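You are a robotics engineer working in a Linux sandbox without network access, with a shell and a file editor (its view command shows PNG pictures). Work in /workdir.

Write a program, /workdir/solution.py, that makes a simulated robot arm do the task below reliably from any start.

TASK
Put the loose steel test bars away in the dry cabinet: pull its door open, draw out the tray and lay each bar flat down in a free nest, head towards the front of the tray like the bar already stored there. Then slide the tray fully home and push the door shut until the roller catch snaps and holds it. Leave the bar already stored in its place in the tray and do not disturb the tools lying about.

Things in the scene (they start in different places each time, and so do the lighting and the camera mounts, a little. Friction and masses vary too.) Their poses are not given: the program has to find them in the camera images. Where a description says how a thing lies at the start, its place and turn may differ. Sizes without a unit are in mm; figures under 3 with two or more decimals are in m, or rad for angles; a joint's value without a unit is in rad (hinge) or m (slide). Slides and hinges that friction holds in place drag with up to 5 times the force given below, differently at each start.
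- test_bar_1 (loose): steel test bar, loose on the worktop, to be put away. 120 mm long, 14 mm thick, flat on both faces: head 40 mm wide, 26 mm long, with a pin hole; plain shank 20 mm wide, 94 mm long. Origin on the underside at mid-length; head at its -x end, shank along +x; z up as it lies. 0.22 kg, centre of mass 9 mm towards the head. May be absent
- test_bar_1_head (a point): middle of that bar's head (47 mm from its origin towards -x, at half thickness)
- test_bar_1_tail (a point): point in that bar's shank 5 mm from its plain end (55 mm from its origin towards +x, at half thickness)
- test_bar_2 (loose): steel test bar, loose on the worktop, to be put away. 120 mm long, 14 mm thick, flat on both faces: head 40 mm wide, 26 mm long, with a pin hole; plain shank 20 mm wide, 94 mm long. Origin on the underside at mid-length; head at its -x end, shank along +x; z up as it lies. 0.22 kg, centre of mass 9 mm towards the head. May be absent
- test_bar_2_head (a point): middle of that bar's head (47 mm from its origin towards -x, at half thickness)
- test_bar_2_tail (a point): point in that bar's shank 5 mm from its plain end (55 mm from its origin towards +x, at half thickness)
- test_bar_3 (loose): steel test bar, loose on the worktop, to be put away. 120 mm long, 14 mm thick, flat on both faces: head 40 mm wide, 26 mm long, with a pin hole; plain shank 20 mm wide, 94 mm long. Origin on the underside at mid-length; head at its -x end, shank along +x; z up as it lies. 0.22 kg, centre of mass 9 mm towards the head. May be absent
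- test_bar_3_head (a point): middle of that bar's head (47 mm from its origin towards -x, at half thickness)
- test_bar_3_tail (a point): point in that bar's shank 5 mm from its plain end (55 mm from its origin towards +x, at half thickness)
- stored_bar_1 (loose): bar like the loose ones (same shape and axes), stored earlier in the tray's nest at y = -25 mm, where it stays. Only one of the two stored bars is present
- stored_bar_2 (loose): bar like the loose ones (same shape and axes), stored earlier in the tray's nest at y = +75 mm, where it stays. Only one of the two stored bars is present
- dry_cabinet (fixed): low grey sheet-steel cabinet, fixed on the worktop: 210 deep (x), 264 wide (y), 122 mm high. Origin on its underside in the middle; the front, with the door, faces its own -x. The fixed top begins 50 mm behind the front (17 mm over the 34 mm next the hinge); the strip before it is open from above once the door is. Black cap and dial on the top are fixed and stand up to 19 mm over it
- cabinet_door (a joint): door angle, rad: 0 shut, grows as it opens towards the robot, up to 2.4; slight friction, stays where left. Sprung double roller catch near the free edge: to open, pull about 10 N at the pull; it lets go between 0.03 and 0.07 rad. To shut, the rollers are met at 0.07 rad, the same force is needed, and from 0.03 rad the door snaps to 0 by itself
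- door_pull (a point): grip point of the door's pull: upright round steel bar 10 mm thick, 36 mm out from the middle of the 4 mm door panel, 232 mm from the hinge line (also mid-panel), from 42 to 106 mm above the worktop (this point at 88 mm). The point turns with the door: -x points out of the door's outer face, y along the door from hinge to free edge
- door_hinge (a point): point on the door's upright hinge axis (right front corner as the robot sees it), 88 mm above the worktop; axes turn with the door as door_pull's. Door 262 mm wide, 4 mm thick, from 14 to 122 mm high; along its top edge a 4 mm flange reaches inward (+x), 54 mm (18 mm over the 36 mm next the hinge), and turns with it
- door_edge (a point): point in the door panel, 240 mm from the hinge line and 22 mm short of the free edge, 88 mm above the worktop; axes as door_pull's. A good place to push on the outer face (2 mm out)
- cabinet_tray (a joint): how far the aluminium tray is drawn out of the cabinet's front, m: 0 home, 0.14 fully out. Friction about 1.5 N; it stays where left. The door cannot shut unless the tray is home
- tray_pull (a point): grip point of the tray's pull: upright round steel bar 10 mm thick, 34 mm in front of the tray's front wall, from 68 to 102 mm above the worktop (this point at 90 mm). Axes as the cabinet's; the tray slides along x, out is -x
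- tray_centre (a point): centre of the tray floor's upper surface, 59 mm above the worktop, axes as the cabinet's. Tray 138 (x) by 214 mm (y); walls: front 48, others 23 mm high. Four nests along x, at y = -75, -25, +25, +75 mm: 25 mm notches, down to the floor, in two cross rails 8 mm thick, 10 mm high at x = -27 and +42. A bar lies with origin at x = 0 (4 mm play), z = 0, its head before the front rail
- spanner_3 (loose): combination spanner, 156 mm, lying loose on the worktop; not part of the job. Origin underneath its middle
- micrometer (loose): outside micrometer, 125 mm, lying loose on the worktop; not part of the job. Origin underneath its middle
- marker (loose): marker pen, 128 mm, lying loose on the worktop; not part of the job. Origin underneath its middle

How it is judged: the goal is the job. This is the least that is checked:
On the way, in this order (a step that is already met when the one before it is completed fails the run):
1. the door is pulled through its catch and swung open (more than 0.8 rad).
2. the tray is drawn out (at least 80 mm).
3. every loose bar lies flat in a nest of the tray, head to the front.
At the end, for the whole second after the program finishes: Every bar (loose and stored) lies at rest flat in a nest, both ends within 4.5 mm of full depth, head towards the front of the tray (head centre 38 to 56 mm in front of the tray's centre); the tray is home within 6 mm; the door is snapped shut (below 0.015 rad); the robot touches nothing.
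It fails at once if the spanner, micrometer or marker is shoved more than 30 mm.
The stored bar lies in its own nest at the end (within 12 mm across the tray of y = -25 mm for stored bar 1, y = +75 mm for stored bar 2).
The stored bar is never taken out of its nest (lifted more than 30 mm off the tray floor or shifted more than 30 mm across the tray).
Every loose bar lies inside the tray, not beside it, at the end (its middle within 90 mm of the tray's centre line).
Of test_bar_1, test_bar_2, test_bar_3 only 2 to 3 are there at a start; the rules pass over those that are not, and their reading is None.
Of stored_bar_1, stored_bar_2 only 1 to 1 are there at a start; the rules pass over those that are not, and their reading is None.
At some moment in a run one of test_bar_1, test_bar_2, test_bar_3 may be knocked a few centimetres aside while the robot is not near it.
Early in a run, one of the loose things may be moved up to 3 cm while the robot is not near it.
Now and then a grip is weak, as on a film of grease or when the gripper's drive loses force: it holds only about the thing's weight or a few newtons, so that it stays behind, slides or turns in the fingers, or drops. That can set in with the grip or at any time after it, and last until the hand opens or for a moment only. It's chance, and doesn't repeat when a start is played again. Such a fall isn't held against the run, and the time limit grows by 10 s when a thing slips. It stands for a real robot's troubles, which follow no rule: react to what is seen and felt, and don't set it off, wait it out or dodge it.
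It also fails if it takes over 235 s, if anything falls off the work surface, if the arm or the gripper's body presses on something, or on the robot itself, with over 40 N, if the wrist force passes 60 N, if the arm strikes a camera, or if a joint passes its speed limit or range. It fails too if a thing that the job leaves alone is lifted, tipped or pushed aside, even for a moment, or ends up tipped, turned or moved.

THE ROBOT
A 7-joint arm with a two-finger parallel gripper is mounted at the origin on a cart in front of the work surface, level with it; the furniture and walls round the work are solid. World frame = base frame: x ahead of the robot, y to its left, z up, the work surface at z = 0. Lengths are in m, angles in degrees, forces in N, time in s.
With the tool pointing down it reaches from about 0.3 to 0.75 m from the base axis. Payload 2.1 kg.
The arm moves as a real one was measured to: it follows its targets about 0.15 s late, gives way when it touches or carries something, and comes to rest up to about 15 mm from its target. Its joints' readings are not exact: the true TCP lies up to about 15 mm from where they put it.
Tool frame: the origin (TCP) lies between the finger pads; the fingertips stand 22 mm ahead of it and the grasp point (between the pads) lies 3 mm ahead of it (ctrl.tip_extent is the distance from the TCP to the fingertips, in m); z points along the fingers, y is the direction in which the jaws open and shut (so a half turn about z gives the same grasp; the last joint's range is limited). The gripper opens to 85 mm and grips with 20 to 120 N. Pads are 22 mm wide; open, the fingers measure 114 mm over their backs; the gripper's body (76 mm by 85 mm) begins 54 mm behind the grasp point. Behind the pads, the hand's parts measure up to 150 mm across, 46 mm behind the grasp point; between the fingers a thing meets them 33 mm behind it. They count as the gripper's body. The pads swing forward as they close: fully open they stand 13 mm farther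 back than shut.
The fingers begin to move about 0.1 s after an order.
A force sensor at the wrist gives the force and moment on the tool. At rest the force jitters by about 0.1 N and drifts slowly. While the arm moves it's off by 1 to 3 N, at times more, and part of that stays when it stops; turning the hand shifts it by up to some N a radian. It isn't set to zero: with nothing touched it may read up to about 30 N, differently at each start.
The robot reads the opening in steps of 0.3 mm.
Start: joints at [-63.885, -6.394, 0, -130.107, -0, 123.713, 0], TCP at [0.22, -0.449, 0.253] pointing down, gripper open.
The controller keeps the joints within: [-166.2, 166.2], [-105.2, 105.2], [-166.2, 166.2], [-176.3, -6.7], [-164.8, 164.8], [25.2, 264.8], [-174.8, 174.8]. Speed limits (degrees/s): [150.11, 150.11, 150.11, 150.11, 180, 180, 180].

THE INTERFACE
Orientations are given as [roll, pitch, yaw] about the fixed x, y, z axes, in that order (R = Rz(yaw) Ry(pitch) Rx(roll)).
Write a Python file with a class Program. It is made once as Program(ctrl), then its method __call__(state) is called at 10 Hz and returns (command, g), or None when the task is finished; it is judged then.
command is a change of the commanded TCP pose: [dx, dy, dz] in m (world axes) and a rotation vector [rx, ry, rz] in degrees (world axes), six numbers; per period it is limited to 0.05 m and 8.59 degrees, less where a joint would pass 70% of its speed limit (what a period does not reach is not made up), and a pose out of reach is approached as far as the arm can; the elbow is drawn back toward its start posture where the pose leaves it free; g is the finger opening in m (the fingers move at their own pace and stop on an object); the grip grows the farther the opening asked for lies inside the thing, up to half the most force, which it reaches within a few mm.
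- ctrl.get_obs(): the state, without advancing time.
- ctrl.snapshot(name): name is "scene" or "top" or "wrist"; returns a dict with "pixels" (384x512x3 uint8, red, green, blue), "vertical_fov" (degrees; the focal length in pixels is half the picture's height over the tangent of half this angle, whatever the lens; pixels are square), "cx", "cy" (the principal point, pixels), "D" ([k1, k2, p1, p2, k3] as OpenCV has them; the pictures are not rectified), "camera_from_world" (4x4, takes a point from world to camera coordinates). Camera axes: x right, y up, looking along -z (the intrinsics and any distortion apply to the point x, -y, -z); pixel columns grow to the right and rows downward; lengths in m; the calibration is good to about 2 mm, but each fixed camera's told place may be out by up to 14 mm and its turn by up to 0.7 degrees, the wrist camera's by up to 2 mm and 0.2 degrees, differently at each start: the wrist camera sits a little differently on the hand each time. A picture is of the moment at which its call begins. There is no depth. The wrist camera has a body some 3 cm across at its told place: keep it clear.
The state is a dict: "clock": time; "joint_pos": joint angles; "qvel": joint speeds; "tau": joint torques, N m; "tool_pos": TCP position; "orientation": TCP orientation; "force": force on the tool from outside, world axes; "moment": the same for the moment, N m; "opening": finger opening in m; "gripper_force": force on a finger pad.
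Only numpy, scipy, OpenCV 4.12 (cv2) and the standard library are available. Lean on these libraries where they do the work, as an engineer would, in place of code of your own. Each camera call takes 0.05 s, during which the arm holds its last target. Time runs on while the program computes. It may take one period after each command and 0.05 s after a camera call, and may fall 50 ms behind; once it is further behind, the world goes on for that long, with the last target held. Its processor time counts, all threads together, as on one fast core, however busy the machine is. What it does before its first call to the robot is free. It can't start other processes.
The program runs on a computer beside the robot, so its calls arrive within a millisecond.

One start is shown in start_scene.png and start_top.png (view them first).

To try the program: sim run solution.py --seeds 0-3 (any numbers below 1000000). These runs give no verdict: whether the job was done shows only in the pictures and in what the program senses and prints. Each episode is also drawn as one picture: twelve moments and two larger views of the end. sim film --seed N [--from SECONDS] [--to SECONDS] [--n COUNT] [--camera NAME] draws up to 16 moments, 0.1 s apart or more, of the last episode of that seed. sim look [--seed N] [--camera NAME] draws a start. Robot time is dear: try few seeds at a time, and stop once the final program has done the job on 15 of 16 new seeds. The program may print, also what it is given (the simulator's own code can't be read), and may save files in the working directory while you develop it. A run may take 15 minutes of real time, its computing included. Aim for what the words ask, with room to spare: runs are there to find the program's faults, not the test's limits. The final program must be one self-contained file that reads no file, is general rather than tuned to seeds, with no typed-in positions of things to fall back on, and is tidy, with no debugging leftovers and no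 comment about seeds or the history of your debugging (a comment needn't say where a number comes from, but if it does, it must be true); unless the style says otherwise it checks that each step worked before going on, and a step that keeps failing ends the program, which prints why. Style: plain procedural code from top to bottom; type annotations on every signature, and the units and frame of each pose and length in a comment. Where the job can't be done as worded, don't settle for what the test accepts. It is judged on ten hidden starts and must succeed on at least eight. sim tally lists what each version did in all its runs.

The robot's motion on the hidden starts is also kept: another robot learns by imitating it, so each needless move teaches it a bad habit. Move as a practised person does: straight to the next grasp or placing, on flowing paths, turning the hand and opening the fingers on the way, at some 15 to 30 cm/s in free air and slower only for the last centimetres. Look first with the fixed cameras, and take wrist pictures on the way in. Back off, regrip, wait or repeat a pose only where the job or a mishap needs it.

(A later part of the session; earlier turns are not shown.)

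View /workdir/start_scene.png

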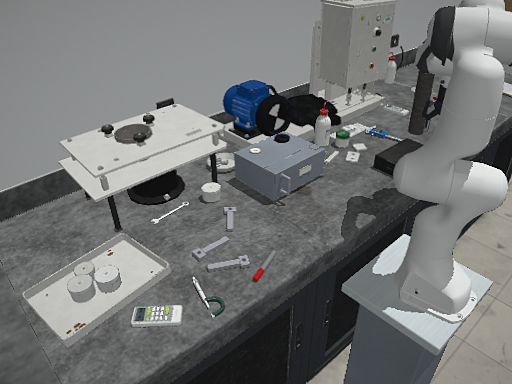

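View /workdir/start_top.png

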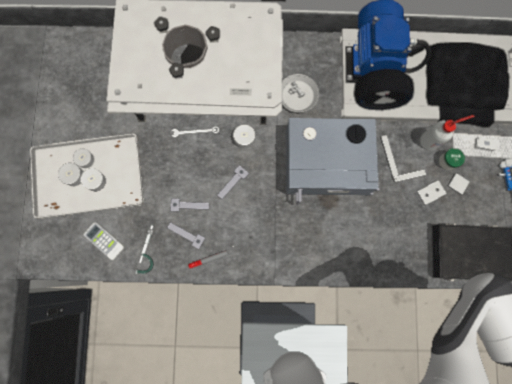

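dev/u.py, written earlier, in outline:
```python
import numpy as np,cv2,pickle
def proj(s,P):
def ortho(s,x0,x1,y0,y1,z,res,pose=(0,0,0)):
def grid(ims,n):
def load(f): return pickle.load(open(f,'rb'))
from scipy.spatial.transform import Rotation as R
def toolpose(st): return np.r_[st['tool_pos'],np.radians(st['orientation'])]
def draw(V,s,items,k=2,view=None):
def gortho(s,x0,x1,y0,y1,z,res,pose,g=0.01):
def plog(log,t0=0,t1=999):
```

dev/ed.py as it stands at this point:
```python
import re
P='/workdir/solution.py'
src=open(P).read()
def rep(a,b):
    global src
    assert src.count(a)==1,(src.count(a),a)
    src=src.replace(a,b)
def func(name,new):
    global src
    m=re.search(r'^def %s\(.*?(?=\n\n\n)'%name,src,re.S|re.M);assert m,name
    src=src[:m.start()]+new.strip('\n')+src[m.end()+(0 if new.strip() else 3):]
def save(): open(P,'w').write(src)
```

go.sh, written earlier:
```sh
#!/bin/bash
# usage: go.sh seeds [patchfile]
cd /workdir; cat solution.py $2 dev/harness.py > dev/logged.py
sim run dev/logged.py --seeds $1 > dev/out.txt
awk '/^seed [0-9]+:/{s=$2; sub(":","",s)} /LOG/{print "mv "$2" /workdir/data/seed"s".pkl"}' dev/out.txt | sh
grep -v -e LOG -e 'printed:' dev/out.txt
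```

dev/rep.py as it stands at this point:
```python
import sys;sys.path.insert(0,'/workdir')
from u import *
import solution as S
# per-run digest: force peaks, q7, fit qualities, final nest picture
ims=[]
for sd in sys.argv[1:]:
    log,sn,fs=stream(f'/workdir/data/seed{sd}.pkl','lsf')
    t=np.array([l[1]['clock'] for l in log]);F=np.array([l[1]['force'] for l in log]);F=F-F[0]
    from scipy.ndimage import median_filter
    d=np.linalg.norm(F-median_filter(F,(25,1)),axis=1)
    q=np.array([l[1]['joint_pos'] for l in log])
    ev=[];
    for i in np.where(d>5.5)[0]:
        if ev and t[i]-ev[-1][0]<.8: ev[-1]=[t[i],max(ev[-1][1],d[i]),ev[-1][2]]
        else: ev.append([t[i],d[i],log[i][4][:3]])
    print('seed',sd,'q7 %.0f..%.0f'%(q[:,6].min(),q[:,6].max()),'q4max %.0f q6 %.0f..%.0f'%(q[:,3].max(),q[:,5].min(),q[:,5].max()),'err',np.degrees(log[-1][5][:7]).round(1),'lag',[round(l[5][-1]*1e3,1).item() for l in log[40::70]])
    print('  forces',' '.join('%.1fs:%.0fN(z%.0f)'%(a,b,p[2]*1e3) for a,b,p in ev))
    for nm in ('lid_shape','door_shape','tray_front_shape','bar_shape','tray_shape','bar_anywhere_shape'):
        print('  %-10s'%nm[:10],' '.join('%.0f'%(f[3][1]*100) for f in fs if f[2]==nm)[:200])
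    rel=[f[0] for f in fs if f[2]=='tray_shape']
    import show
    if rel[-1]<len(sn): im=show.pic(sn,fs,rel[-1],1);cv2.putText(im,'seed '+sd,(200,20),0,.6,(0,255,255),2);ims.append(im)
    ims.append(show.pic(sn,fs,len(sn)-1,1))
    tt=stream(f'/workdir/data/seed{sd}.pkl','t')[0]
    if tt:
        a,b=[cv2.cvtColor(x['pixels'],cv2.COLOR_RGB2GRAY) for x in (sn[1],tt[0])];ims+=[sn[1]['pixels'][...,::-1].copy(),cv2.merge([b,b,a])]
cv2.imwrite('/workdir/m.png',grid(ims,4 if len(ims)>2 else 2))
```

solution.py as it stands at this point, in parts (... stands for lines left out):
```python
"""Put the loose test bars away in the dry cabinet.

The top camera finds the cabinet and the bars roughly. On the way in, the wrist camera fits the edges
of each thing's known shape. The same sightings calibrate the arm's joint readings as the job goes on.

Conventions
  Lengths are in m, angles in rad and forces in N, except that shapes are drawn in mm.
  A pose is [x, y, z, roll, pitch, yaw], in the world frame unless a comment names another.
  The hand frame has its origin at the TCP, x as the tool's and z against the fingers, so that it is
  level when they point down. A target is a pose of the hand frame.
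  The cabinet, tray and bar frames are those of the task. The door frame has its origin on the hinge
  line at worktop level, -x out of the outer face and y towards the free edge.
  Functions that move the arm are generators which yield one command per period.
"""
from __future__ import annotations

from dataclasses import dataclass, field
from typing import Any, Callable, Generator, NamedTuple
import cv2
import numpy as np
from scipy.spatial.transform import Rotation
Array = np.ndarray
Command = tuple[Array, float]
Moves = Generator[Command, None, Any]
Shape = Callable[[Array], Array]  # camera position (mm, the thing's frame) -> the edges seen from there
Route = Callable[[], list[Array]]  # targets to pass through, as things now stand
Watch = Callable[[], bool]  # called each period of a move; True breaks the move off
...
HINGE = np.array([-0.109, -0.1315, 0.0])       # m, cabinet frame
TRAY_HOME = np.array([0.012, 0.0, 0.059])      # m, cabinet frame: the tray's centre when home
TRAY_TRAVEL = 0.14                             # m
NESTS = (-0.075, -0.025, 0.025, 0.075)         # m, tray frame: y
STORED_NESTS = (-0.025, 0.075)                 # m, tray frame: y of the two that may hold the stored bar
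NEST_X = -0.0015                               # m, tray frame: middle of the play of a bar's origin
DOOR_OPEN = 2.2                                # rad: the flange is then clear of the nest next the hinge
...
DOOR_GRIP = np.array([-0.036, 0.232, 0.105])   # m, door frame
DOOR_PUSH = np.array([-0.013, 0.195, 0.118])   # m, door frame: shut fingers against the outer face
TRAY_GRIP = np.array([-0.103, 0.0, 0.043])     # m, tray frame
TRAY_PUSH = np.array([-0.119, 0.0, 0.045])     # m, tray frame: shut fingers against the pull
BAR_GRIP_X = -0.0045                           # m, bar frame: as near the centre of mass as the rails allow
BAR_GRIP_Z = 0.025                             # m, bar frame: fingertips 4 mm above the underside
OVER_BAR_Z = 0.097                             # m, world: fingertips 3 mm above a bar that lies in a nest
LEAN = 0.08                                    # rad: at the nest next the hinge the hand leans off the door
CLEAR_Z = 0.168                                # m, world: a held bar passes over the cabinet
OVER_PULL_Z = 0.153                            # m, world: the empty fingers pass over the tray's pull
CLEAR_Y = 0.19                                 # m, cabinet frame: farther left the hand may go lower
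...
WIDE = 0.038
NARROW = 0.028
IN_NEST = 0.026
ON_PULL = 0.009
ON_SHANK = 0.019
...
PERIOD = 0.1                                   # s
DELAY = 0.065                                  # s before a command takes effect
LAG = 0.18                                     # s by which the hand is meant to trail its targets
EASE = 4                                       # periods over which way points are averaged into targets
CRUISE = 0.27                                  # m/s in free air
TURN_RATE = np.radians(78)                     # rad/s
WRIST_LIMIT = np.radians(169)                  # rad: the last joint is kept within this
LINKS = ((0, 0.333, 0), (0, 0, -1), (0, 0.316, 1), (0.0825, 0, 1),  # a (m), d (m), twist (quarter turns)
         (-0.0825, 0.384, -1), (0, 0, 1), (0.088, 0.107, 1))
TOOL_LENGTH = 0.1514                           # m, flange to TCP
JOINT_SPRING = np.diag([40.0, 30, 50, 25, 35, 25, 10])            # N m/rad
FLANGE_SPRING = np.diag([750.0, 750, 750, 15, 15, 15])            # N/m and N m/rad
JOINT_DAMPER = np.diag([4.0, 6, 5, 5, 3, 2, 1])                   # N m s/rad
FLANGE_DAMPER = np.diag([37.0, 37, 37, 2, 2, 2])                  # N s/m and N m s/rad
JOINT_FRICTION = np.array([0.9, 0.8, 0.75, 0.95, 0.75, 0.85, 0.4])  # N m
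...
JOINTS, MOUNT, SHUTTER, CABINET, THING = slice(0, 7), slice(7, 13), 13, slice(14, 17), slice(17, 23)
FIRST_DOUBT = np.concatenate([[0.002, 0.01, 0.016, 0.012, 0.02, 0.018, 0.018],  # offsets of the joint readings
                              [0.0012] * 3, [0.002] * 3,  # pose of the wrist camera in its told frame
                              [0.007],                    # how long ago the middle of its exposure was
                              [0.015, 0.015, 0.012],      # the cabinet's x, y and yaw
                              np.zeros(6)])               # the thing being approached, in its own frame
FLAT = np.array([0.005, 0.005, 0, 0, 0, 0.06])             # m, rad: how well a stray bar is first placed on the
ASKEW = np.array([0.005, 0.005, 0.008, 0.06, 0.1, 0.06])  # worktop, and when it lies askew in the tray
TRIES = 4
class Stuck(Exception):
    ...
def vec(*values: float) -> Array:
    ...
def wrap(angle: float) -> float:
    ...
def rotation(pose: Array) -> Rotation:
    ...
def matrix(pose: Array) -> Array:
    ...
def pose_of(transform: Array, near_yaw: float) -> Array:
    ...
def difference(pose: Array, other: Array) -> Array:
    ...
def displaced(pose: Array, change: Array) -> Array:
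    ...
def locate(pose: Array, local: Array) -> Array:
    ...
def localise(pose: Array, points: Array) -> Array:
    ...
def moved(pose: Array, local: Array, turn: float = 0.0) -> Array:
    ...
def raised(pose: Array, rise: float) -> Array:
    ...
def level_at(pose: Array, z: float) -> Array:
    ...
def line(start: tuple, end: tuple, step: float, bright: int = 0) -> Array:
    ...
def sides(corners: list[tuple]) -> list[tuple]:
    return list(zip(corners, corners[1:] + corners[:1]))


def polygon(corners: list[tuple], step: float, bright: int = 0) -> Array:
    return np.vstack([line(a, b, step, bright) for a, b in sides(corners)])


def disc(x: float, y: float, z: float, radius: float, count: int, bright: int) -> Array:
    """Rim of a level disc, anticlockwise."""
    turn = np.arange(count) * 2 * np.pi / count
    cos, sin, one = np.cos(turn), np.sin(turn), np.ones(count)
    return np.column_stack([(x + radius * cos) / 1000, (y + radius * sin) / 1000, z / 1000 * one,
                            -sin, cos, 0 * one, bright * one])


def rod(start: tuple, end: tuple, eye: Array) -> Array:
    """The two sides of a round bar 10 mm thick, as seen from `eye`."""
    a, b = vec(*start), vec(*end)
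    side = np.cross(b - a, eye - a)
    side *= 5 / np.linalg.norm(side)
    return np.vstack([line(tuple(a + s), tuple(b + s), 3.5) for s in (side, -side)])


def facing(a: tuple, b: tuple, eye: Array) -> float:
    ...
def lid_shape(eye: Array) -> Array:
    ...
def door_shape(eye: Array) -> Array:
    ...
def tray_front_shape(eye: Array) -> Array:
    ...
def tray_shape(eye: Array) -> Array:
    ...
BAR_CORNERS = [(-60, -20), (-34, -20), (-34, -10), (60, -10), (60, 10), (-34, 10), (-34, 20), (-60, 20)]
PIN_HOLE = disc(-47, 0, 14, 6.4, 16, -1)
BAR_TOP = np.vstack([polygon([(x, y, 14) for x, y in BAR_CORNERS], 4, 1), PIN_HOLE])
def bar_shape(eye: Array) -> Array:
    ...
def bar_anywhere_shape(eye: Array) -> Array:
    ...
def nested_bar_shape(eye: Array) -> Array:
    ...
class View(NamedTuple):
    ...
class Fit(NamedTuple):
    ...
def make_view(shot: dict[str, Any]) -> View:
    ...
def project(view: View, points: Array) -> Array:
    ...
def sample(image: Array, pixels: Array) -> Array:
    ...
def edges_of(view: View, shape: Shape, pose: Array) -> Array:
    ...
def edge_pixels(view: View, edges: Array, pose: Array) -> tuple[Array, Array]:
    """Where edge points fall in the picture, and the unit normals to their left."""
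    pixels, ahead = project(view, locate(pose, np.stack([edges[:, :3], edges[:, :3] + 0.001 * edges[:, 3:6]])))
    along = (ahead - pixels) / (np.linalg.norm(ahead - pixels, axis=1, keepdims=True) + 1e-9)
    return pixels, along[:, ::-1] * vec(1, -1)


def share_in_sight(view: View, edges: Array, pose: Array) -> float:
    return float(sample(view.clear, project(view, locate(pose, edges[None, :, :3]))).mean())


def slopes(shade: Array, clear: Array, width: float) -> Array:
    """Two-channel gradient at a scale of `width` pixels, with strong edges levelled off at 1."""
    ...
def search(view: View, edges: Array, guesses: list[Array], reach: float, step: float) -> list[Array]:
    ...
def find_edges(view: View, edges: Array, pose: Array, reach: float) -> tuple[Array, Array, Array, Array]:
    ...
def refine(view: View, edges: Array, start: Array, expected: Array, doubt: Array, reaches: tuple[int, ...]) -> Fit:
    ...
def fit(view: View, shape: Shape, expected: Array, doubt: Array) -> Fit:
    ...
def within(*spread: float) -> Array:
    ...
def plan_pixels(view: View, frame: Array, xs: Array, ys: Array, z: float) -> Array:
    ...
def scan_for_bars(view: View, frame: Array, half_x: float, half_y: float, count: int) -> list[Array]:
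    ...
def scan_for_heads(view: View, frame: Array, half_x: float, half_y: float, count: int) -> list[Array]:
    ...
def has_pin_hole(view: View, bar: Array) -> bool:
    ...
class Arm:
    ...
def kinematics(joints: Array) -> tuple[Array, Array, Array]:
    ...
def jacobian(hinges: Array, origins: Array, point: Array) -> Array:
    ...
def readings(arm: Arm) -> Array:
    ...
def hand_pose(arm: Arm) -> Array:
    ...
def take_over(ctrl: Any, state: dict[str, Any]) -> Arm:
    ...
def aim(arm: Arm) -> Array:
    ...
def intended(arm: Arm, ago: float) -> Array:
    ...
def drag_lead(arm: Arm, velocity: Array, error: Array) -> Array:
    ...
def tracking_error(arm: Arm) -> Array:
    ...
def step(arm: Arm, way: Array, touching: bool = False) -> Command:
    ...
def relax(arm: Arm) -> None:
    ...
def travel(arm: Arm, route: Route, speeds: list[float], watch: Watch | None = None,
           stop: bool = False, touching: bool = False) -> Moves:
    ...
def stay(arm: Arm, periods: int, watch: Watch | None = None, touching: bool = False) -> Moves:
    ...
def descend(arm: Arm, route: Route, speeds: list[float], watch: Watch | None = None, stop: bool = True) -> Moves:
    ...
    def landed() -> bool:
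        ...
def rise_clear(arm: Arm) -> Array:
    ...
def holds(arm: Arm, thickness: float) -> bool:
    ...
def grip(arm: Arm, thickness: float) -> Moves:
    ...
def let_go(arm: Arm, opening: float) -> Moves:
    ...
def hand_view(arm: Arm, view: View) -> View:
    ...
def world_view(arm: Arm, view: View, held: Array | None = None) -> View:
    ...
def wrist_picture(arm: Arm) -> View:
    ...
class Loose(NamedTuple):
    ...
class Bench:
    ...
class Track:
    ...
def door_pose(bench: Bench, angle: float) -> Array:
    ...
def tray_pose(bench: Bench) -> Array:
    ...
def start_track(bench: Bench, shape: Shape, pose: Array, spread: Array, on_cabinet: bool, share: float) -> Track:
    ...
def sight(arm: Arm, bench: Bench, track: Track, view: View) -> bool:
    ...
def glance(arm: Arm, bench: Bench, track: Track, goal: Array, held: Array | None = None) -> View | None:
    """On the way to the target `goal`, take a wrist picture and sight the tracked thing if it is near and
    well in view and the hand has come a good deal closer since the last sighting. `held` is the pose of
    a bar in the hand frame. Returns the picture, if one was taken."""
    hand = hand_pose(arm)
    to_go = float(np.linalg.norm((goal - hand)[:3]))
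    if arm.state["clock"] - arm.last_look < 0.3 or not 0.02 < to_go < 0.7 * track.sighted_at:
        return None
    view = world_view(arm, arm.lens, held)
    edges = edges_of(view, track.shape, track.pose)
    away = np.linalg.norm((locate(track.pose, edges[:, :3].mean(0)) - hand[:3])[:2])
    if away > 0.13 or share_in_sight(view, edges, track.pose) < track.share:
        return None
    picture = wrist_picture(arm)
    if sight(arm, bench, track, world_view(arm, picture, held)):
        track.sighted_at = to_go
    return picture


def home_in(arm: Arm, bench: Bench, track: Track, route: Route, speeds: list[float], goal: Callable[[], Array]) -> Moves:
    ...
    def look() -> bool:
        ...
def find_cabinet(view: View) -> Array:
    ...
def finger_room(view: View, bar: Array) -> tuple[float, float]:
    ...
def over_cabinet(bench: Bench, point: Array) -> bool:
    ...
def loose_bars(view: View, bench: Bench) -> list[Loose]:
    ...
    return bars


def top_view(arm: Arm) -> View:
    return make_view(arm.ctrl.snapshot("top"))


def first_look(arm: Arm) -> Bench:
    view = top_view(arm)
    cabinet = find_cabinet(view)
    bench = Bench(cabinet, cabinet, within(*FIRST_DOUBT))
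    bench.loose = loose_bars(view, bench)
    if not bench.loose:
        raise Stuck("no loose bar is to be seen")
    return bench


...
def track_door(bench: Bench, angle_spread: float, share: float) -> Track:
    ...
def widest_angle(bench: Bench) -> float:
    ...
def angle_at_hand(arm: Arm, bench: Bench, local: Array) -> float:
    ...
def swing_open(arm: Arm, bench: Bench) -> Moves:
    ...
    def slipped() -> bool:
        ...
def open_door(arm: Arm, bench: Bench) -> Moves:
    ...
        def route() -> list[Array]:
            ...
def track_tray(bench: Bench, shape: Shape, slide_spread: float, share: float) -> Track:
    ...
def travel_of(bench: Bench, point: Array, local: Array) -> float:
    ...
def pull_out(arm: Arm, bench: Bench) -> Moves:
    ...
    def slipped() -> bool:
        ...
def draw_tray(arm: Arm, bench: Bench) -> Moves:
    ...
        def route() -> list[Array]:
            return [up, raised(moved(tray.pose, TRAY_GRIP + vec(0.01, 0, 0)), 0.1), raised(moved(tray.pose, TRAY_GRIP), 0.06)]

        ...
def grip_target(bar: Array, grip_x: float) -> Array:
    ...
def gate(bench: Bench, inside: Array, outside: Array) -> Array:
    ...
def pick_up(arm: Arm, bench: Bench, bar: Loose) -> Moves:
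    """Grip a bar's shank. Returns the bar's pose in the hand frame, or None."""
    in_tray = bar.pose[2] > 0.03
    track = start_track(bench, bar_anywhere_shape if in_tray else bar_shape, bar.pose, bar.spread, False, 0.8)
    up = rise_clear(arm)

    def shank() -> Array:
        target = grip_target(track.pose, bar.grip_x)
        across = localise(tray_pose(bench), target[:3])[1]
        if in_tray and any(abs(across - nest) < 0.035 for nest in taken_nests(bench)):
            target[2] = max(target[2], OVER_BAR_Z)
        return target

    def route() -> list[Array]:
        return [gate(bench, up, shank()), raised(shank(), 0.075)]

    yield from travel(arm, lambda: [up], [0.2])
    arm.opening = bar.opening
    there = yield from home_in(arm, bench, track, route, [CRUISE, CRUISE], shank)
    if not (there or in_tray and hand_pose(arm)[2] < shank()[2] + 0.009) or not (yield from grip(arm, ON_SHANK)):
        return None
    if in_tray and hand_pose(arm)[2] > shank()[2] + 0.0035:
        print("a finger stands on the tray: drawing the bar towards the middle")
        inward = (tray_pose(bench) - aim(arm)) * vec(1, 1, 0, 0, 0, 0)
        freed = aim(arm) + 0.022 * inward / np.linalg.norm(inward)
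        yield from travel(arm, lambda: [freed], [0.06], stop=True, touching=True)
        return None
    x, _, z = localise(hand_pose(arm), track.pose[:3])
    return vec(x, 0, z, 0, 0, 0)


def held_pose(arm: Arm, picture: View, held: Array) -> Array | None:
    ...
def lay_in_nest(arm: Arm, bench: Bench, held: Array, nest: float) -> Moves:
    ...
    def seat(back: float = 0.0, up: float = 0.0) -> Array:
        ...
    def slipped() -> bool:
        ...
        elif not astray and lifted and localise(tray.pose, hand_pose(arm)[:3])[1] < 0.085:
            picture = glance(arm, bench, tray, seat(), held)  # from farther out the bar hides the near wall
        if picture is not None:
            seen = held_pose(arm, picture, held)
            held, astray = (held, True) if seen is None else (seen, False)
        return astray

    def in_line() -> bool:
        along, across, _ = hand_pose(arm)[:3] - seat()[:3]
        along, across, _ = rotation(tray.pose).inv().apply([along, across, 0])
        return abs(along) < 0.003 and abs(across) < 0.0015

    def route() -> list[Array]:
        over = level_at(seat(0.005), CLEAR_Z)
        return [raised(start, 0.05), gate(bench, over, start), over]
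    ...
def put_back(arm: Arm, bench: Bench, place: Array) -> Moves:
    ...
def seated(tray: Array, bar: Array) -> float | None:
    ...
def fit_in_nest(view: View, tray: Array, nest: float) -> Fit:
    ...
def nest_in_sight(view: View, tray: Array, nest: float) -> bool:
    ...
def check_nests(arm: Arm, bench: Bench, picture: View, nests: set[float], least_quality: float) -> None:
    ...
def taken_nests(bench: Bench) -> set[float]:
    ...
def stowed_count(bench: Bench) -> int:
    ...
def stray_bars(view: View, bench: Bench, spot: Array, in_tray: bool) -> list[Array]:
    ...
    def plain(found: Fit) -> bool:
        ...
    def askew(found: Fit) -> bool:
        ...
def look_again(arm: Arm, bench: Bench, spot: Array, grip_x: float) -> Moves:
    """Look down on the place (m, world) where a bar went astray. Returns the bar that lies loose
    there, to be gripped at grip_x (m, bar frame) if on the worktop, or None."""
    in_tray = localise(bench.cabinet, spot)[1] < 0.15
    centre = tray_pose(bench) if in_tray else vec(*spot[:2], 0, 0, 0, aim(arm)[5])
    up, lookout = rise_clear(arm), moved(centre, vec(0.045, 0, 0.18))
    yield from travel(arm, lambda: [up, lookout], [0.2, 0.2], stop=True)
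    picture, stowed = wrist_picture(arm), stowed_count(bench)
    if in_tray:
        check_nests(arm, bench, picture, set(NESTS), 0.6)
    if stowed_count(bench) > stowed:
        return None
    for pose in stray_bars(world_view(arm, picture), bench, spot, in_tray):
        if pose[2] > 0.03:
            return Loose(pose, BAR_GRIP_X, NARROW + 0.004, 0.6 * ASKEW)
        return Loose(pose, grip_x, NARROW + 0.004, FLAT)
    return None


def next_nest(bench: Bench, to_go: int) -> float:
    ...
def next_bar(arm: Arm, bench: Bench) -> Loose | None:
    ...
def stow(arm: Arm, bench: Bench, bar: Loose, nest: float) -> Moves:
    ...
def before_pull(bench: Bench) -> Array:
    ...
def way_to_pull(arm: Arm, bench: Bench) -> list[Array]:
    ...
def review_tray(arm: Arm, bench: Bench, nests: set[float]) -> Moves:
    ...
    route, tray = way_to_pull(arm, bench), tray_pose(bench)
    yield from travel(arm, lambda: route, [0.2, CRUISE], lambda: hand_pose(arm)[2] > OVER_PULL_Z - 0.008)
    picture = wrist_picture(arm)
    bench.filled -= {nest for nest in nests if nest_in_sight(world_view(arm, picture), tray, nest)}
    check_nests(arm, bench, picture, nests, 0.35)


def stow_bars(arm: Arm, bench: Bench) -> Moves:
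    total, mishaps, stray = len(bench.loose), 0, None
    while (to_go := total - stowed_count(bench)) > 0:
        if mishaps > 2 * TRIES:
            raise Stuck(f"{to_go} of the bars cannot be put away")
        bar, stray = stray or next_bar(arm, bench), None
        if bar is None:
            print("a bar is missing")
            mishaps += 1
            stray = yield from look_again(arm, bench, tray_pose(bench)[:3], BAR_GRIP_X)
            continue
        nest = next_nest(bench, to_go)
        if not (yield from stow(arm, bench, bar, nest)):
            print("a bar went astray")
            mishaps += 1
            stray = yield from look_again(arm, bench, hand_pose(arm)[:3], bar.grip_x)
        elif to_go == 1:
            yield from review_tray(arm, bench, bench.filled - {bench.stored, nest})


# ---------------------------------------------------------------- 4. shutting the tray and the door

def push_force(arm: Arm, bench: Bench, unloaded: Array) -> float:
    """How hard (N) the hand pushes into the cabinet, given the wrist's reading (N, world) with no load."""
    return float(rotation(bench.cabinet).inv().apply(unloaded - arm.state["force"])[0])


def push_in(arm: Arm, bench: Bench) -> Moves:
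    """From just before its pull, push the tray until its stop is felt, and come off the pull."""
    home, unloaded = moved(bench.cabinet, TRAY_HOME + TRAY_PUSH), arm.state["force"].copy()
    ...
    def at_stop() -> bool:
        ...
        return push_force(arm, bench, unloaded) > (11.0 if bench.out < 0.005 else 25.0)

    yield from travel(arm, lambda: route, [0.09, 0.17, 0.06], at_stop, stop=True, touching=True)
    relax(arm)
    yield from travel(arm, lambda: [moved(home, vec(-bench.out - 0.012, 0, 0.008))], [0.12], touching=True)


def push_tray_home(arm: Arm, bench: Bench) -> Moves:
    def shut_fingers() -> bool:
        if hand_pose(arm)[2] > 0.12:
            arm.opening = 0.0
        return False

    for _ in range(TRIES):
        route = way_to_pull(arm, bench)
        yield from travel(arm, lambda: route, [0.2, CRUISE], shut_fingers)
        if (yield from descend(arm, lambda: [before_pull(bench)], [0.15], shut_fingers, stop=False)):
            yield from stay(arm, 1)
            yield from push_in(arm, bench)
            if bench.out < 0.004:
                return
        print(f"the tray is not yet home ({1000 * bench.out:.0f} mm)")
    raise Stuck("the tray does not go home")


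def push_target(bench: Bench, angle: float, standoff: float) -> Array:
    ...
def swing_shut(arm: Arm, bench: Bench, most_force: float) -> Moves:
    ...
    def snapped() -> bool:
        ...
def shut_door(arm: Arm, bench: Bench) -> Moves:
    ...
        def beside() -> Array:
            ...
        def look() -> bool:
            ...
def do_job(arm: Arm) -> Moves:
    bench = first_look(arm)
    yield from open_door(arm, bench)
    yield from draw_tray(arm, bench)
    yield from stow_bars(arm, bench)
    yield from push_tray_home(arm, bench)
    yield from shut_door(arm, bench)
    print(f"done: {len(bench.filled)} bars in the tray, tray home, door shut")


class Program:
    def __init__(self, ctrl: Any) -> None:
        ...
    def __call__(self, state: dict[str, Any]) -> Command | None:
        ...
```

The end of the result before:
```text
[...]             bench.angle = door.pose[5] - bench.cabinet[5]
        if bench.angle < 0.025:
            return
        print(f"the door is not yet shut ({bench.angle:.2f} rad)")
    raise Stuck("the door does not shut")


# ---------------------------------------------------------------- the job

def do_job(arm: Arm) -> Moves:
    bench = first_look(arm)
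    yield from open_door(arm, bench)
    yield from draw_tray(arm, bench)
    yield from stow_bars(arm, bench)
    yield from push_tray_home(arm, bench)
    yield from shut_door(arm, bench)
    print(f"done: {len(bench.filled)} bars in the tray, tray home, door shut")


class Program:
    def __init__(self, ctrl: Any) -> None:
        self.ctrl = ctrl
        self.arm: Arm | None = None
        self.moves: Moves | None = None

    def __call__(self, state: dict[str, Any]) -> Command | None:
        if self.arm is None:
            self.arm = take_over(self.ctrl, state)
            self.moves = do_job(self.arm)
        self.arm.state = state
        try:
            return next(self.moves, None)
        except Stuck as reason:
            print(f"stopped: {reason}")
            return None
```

```bash
cd /workdir/dev && cat > t33.py <<'E'
import sys;sys.path.insert(0,'/workdir')
from u import *
from solution import *
for s in (0,1,2,3,4,5,20,21,22,23,24,25,26,27,28):
    sn=stream(f'/workdir/data/seed{s}.pkl','s')[0];T=[make_view(x) for x in sn if x['name']=='top'];c=find_cabinet(T[0]);b=Bench(c,c,None);o=[]
    for v in T:
        r=[refine(v,BAR_TOP,g,g,within(.01,.01,0,0,0,.1),(3,2)) for g in scan_for_bars(v,vec(.51,c[1]+.3,0,0,0,0),.22,.3,8)]
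        o.append('%d:'%len(loose_bars(v,b))+','.join('%.0f'%(f.quality*100) for f in r if has_pin_hole(v,f.pose) and not over_cabinet(b,f.pose[:3])));b.out=.14
    print(s,' | '.join(o))
E
python3 t33.py
```

```text
0 3:87,86,85 | 3:87,86,85 | 2:87,85 | 1:87
1 3:82,82,82,38,30 | 3:82,82,82,41 | 2:82,82,41 | 1:82,39
2 2:86,86 | 2:87,86 | 1:86
3 3:86,83,82 | 3:86,83,82 | 2:86,82 | 1:86
4 2:86,83 | 2:86,82 | 1:86
5 2:84,83 | 2:84,82 | 1:84
20 2:86,85 | 2:82,84,44 | 1:88
21 2:83,82 | 2:82,82 | 1:81
22 2:87,86 | 2:87,86 | 1:87
23 3:87,85,85 | 3:87,85,85 | 2:87,85 | 1:87
24 2:84,85 | 2:84,85 | 1:84
25 2:86,86,28 | 2:86,86 | 1:86,35
26 3:85,84,84 | 3:85,84,84 | 2:85,84 | 1:85
27 2:88,85,41 | 2:88,85,42 | 1:88,42
28 2:88,87 | 2:88,87 | 1:88
```

```bash
cd /workdir/dev && cat > e39.py <<'E'
from ed import *
import ed,re
def doc(name,text):
    m=re.search(r'^def %s\(.*?:\n'%name,ed.src,re.M|re.S);assert m,name
    ed.src=ed.src[:m.end()]+'    """%s"""\n'%text+ed.src[m.end():]
doc('rotation','The orientation of a pose.')
doc('line','Edge points every `step` (mm) between two points (mm).')
doc('sides','The pairs of neighbouring corners (mm) round an outline.')
doc('polygon','Edge points every `step` (mm) round an outline (mm).')
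doc('make_view','A snapshot as a view in the world frame.')
doc('share_in_sight',"What share of the edges is in the picture and not hidden, with the thing at `pose` (the view's frame).")
doc('take_over','The arm as it stands at the start.')
doc('tray_pose',"The tray's pose, as far out as it is now.")
doc('first_look','Find the cabinet and the loose bars from the top camera.')
doc('open_door','Take the door by its pull and swing it wide open.')
doc('draw_tray','Take the tray by its pull and draw it fully out.')
doc('push_tray_home','Push the tray home with the shut fingers.')
doc('shut_door','Push the door shut with the shut fingers, lift the hand away and see that the door stays shut.')
func('stow_bars','''
def stow_bars(arm: Arm, bench: Bench) -> Moves:
    """Put the loose bars in nests one by one, and fetch again any that goes astray."""
    total, mishaps, stray = len(bench.loose), 0, None
    while (to_go := total - stowed_count(bench)) > 0:
        if mishaps > 2 * TRIES:
            raise Stuck(f"{to_go} of the bars cannot be put away")
        if bench.out < TRAY_TRAVEL - 0.007:
            print("the tray has slid in")
            mishaps, stray = mishaps + 1, None
            yield from draw_tray(arm, bench)
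        bar, stray = stray or next_bar(arm, bench), None
        if bar is None:
            print("a bar is missing")
            mishaps += 1
            stray = yield from look_again(arm, bench, tray_pose(bench)[:3], BAR_GRIP_X)
            continue
        nest = next_nest(bench, to_go)
        if not (yield from stow(arm, bench, bar, nest)):
            print("a bar went astray")
            mishaps += 1
            stray = yield from look_again(arm, bench, hand_pose(arm)[:3], bar.grip_x)
        elif to_go == 1:
            yield from review_tray(arm, bench, bench.filled - {bench.stored, nest})
''')
rep('''            return [up, raised(moved(tray.pose, TRAY_GRIP + vec(0.01, 0, 0)), 0.1), raised(moved(tray.pose, TRAY_GRIP), 0.06)]''',
'''            return [up, moved(tray.pose, TRAY_GRIP + vec(0.01, 0, 0.1)), moved(tray.pose, TRAY_GRIP + vec(0, 0, 0.06))]''')
rep('''def disc(x: float, y: float, z: float, radius: float, count: int, bright: int) -> Array:
    """Rim of a level disc, anticlockwise."""''','''def disc(x: float, y: float, z: float, radius: float, count: int, bright: int) -> Array:
    """Rim of a level disc (mm), anticlockwise."""''')
rep("""10 mm thick, as seen from `eye`.""","""10 mm thick between two points (mm), as seen from `eye` (mm).""")
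rep('''    def in_line() -> bool:
        along, across, _ = hand_pose(arm)[:3] - seat()[:3]
        along, across, _ = rotation(tray.pose).inv().apply([along, across, 0])
''','''    def in_line() -> bool:
        along, across, _ = localise(tray.pose, hand_pose(arm)[:3]) - localise(tray.pose, seat()[:3])
''')
rep('''    for pose in stray_bars(world_view(arm, picture), bench, spot, in_tray):
        if pose[2] > 0.03:
            return Loose(pose, BAR_GRIP_X, NARROW + 0.004, 0.6 * ASKEW)
        return Loose(pose, grip_x, NARROW + 0.004, FLAT)
    return None''','''    strays = stray_bars(world_view(arm, picture), bench, spot, in_tray)
    if not strays:
        return None
    if strays[0][2] > 0.03:
        return Loose(strays[0], BAR_GRIP_X, NARROW + 0.004, 0.6 * ASKEW)
    return Loose(strays[0], grip_x, NARROW + 0.004, FLAT)''')
rep('''  A pose is [x, y, z, roll, pitch, yaw], in the world frame unless a comment names another.
''','''  A pose is [x, y, z, roll, pitch, yaw], in the world frame unless a comment names another.
  An offset given to moved() or locate() is in the frame of the pose that goes with it.
''')
rep('''    if not (there or in_tray and hand_pose(arm)[2] < shank()[2] + 0.009) or not (yield from grip(arm, ON_SHANK)):
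        return None''','''    nearly = in_tray and hand_pose(arm)[2] < shank()[2] + 0.009  # m: the pads still reach the shank
    if not (there or nearly) or not (yield from grip(arm, ON_SHANK)):
        return None''')
rep('''    inner = [''','''    inner = [''') if 0 else 0
save()
E
python3 e39.py && cd .. && python3 -c "import solution" && md5sum solution.py && cd dev && ./go.sh 100-103 dev/pb.py && python3 rep.py 100 101 102 103 | grep -e seed -e forces
```

View /workdir/m.png

```text
61ceb096d62a1b8872a12ab7c053e5a7  solution.py
seed 100: ran (48.98 s, 0.53 s of it while the program computed)
  peaks (forces smoothed over 0.04 s; joint_speed as a share of its limit): {'wrist_N': 25.04, 'joint_speed': 0.58}
    47.6 done: 4 bars in the tray, tray home, door shut
seed 101: ran (47.07 s, 0.22 s of it while the program computed)
  peaks (forces smoothed over 0.04 s; joint_speed as a share of its limit): {'wrist_N': 24.27, 'joint_speed': 0.63}
    45.7 done: 4 bars in the tray, tray home, door shut
seed 102: ran (46.75 s, 0.15 s of it while the program computed)
  peaks (forces smoothed over 0.04 s; joint_speed as a share of its limit): {'wrist_N': 25.47, 'joint_speed': 0.6}
    45.4 done: 4 bars in the tray, tray home, door shut
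seed 103: ran (45.13 s, 0.28 s of it while the program computed)
  peaks (forces smoothed over 0.04 s; joint_speed as a share of its limit): {'wrist_N': 24.78, 'joint_speed': 0.58}
    43.7 done: 4 bars in the tray, tray home, door shut
seed 100 drawn, picture: /workdir/pics/film_44_100.png
seed 101 drawn, picture: /workdir/pics/film_44_101.png
seed 102 drawn, picture: /workdir/pics/film_44_102.png
seed 103 drawn, picture: /workdir/pics/film_44_103.png
4 run
seed 100 q7 -162..86 q4max -98 q6 124..160 err [-0.   0.2  0.5 -0.1  1.2 -0.3  0.5] lag [-1.3, 5.6, 8.8, 9.5, 11.0, 12.2]
  forces 6.7s:13N(z104) 13.6s:9N(z103) 41.4s:12N(z105) 46.8s:21N(z118)
seed 101 q7 -172..153 q4max -94 q6 124..154 err [-0.   0.2  0.8 -0.1  1.5 -0.2  0.4] lag [-1.7, -0.9, 0.3, 0.9, 1.2, 1.4]
  forces 4.8s:12N(z104) 11.2s:13N(z103) 12.8s:10N(z103) 39.5s:9N(z105) 44.8s:27N(z117)
seed 102 q7 -166..147 q4max -93 q6 124..152 err [ 0.  -0.1  0.7 -0.2  1.5 -0.3  0.2] lag [-0.8, -0.3, 0.3, 0.0, 0.4, 0.6]
  forces 6.2s:14N(z104) 11.2s:13N(z102) 13.2s:16N(z102) 39.1s:10N(z106) 44.5s:31N(z118)
seed 103 q7 -171..-0 q4max -118 q6 124..152 err [ 0.   0.1  0.6 -0.2  1.4 -0.4  0.1] lag [-1.7, -1.3, 0.1, 0.6, 0.6, 0.8]
  forces 4.7s:12N(z103) 10.8s:11N(z103) 12.4s:7N(z102) 37.7s:8N(z105) 40.3s:6N(z113) 42.8s:31N(z118)
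```

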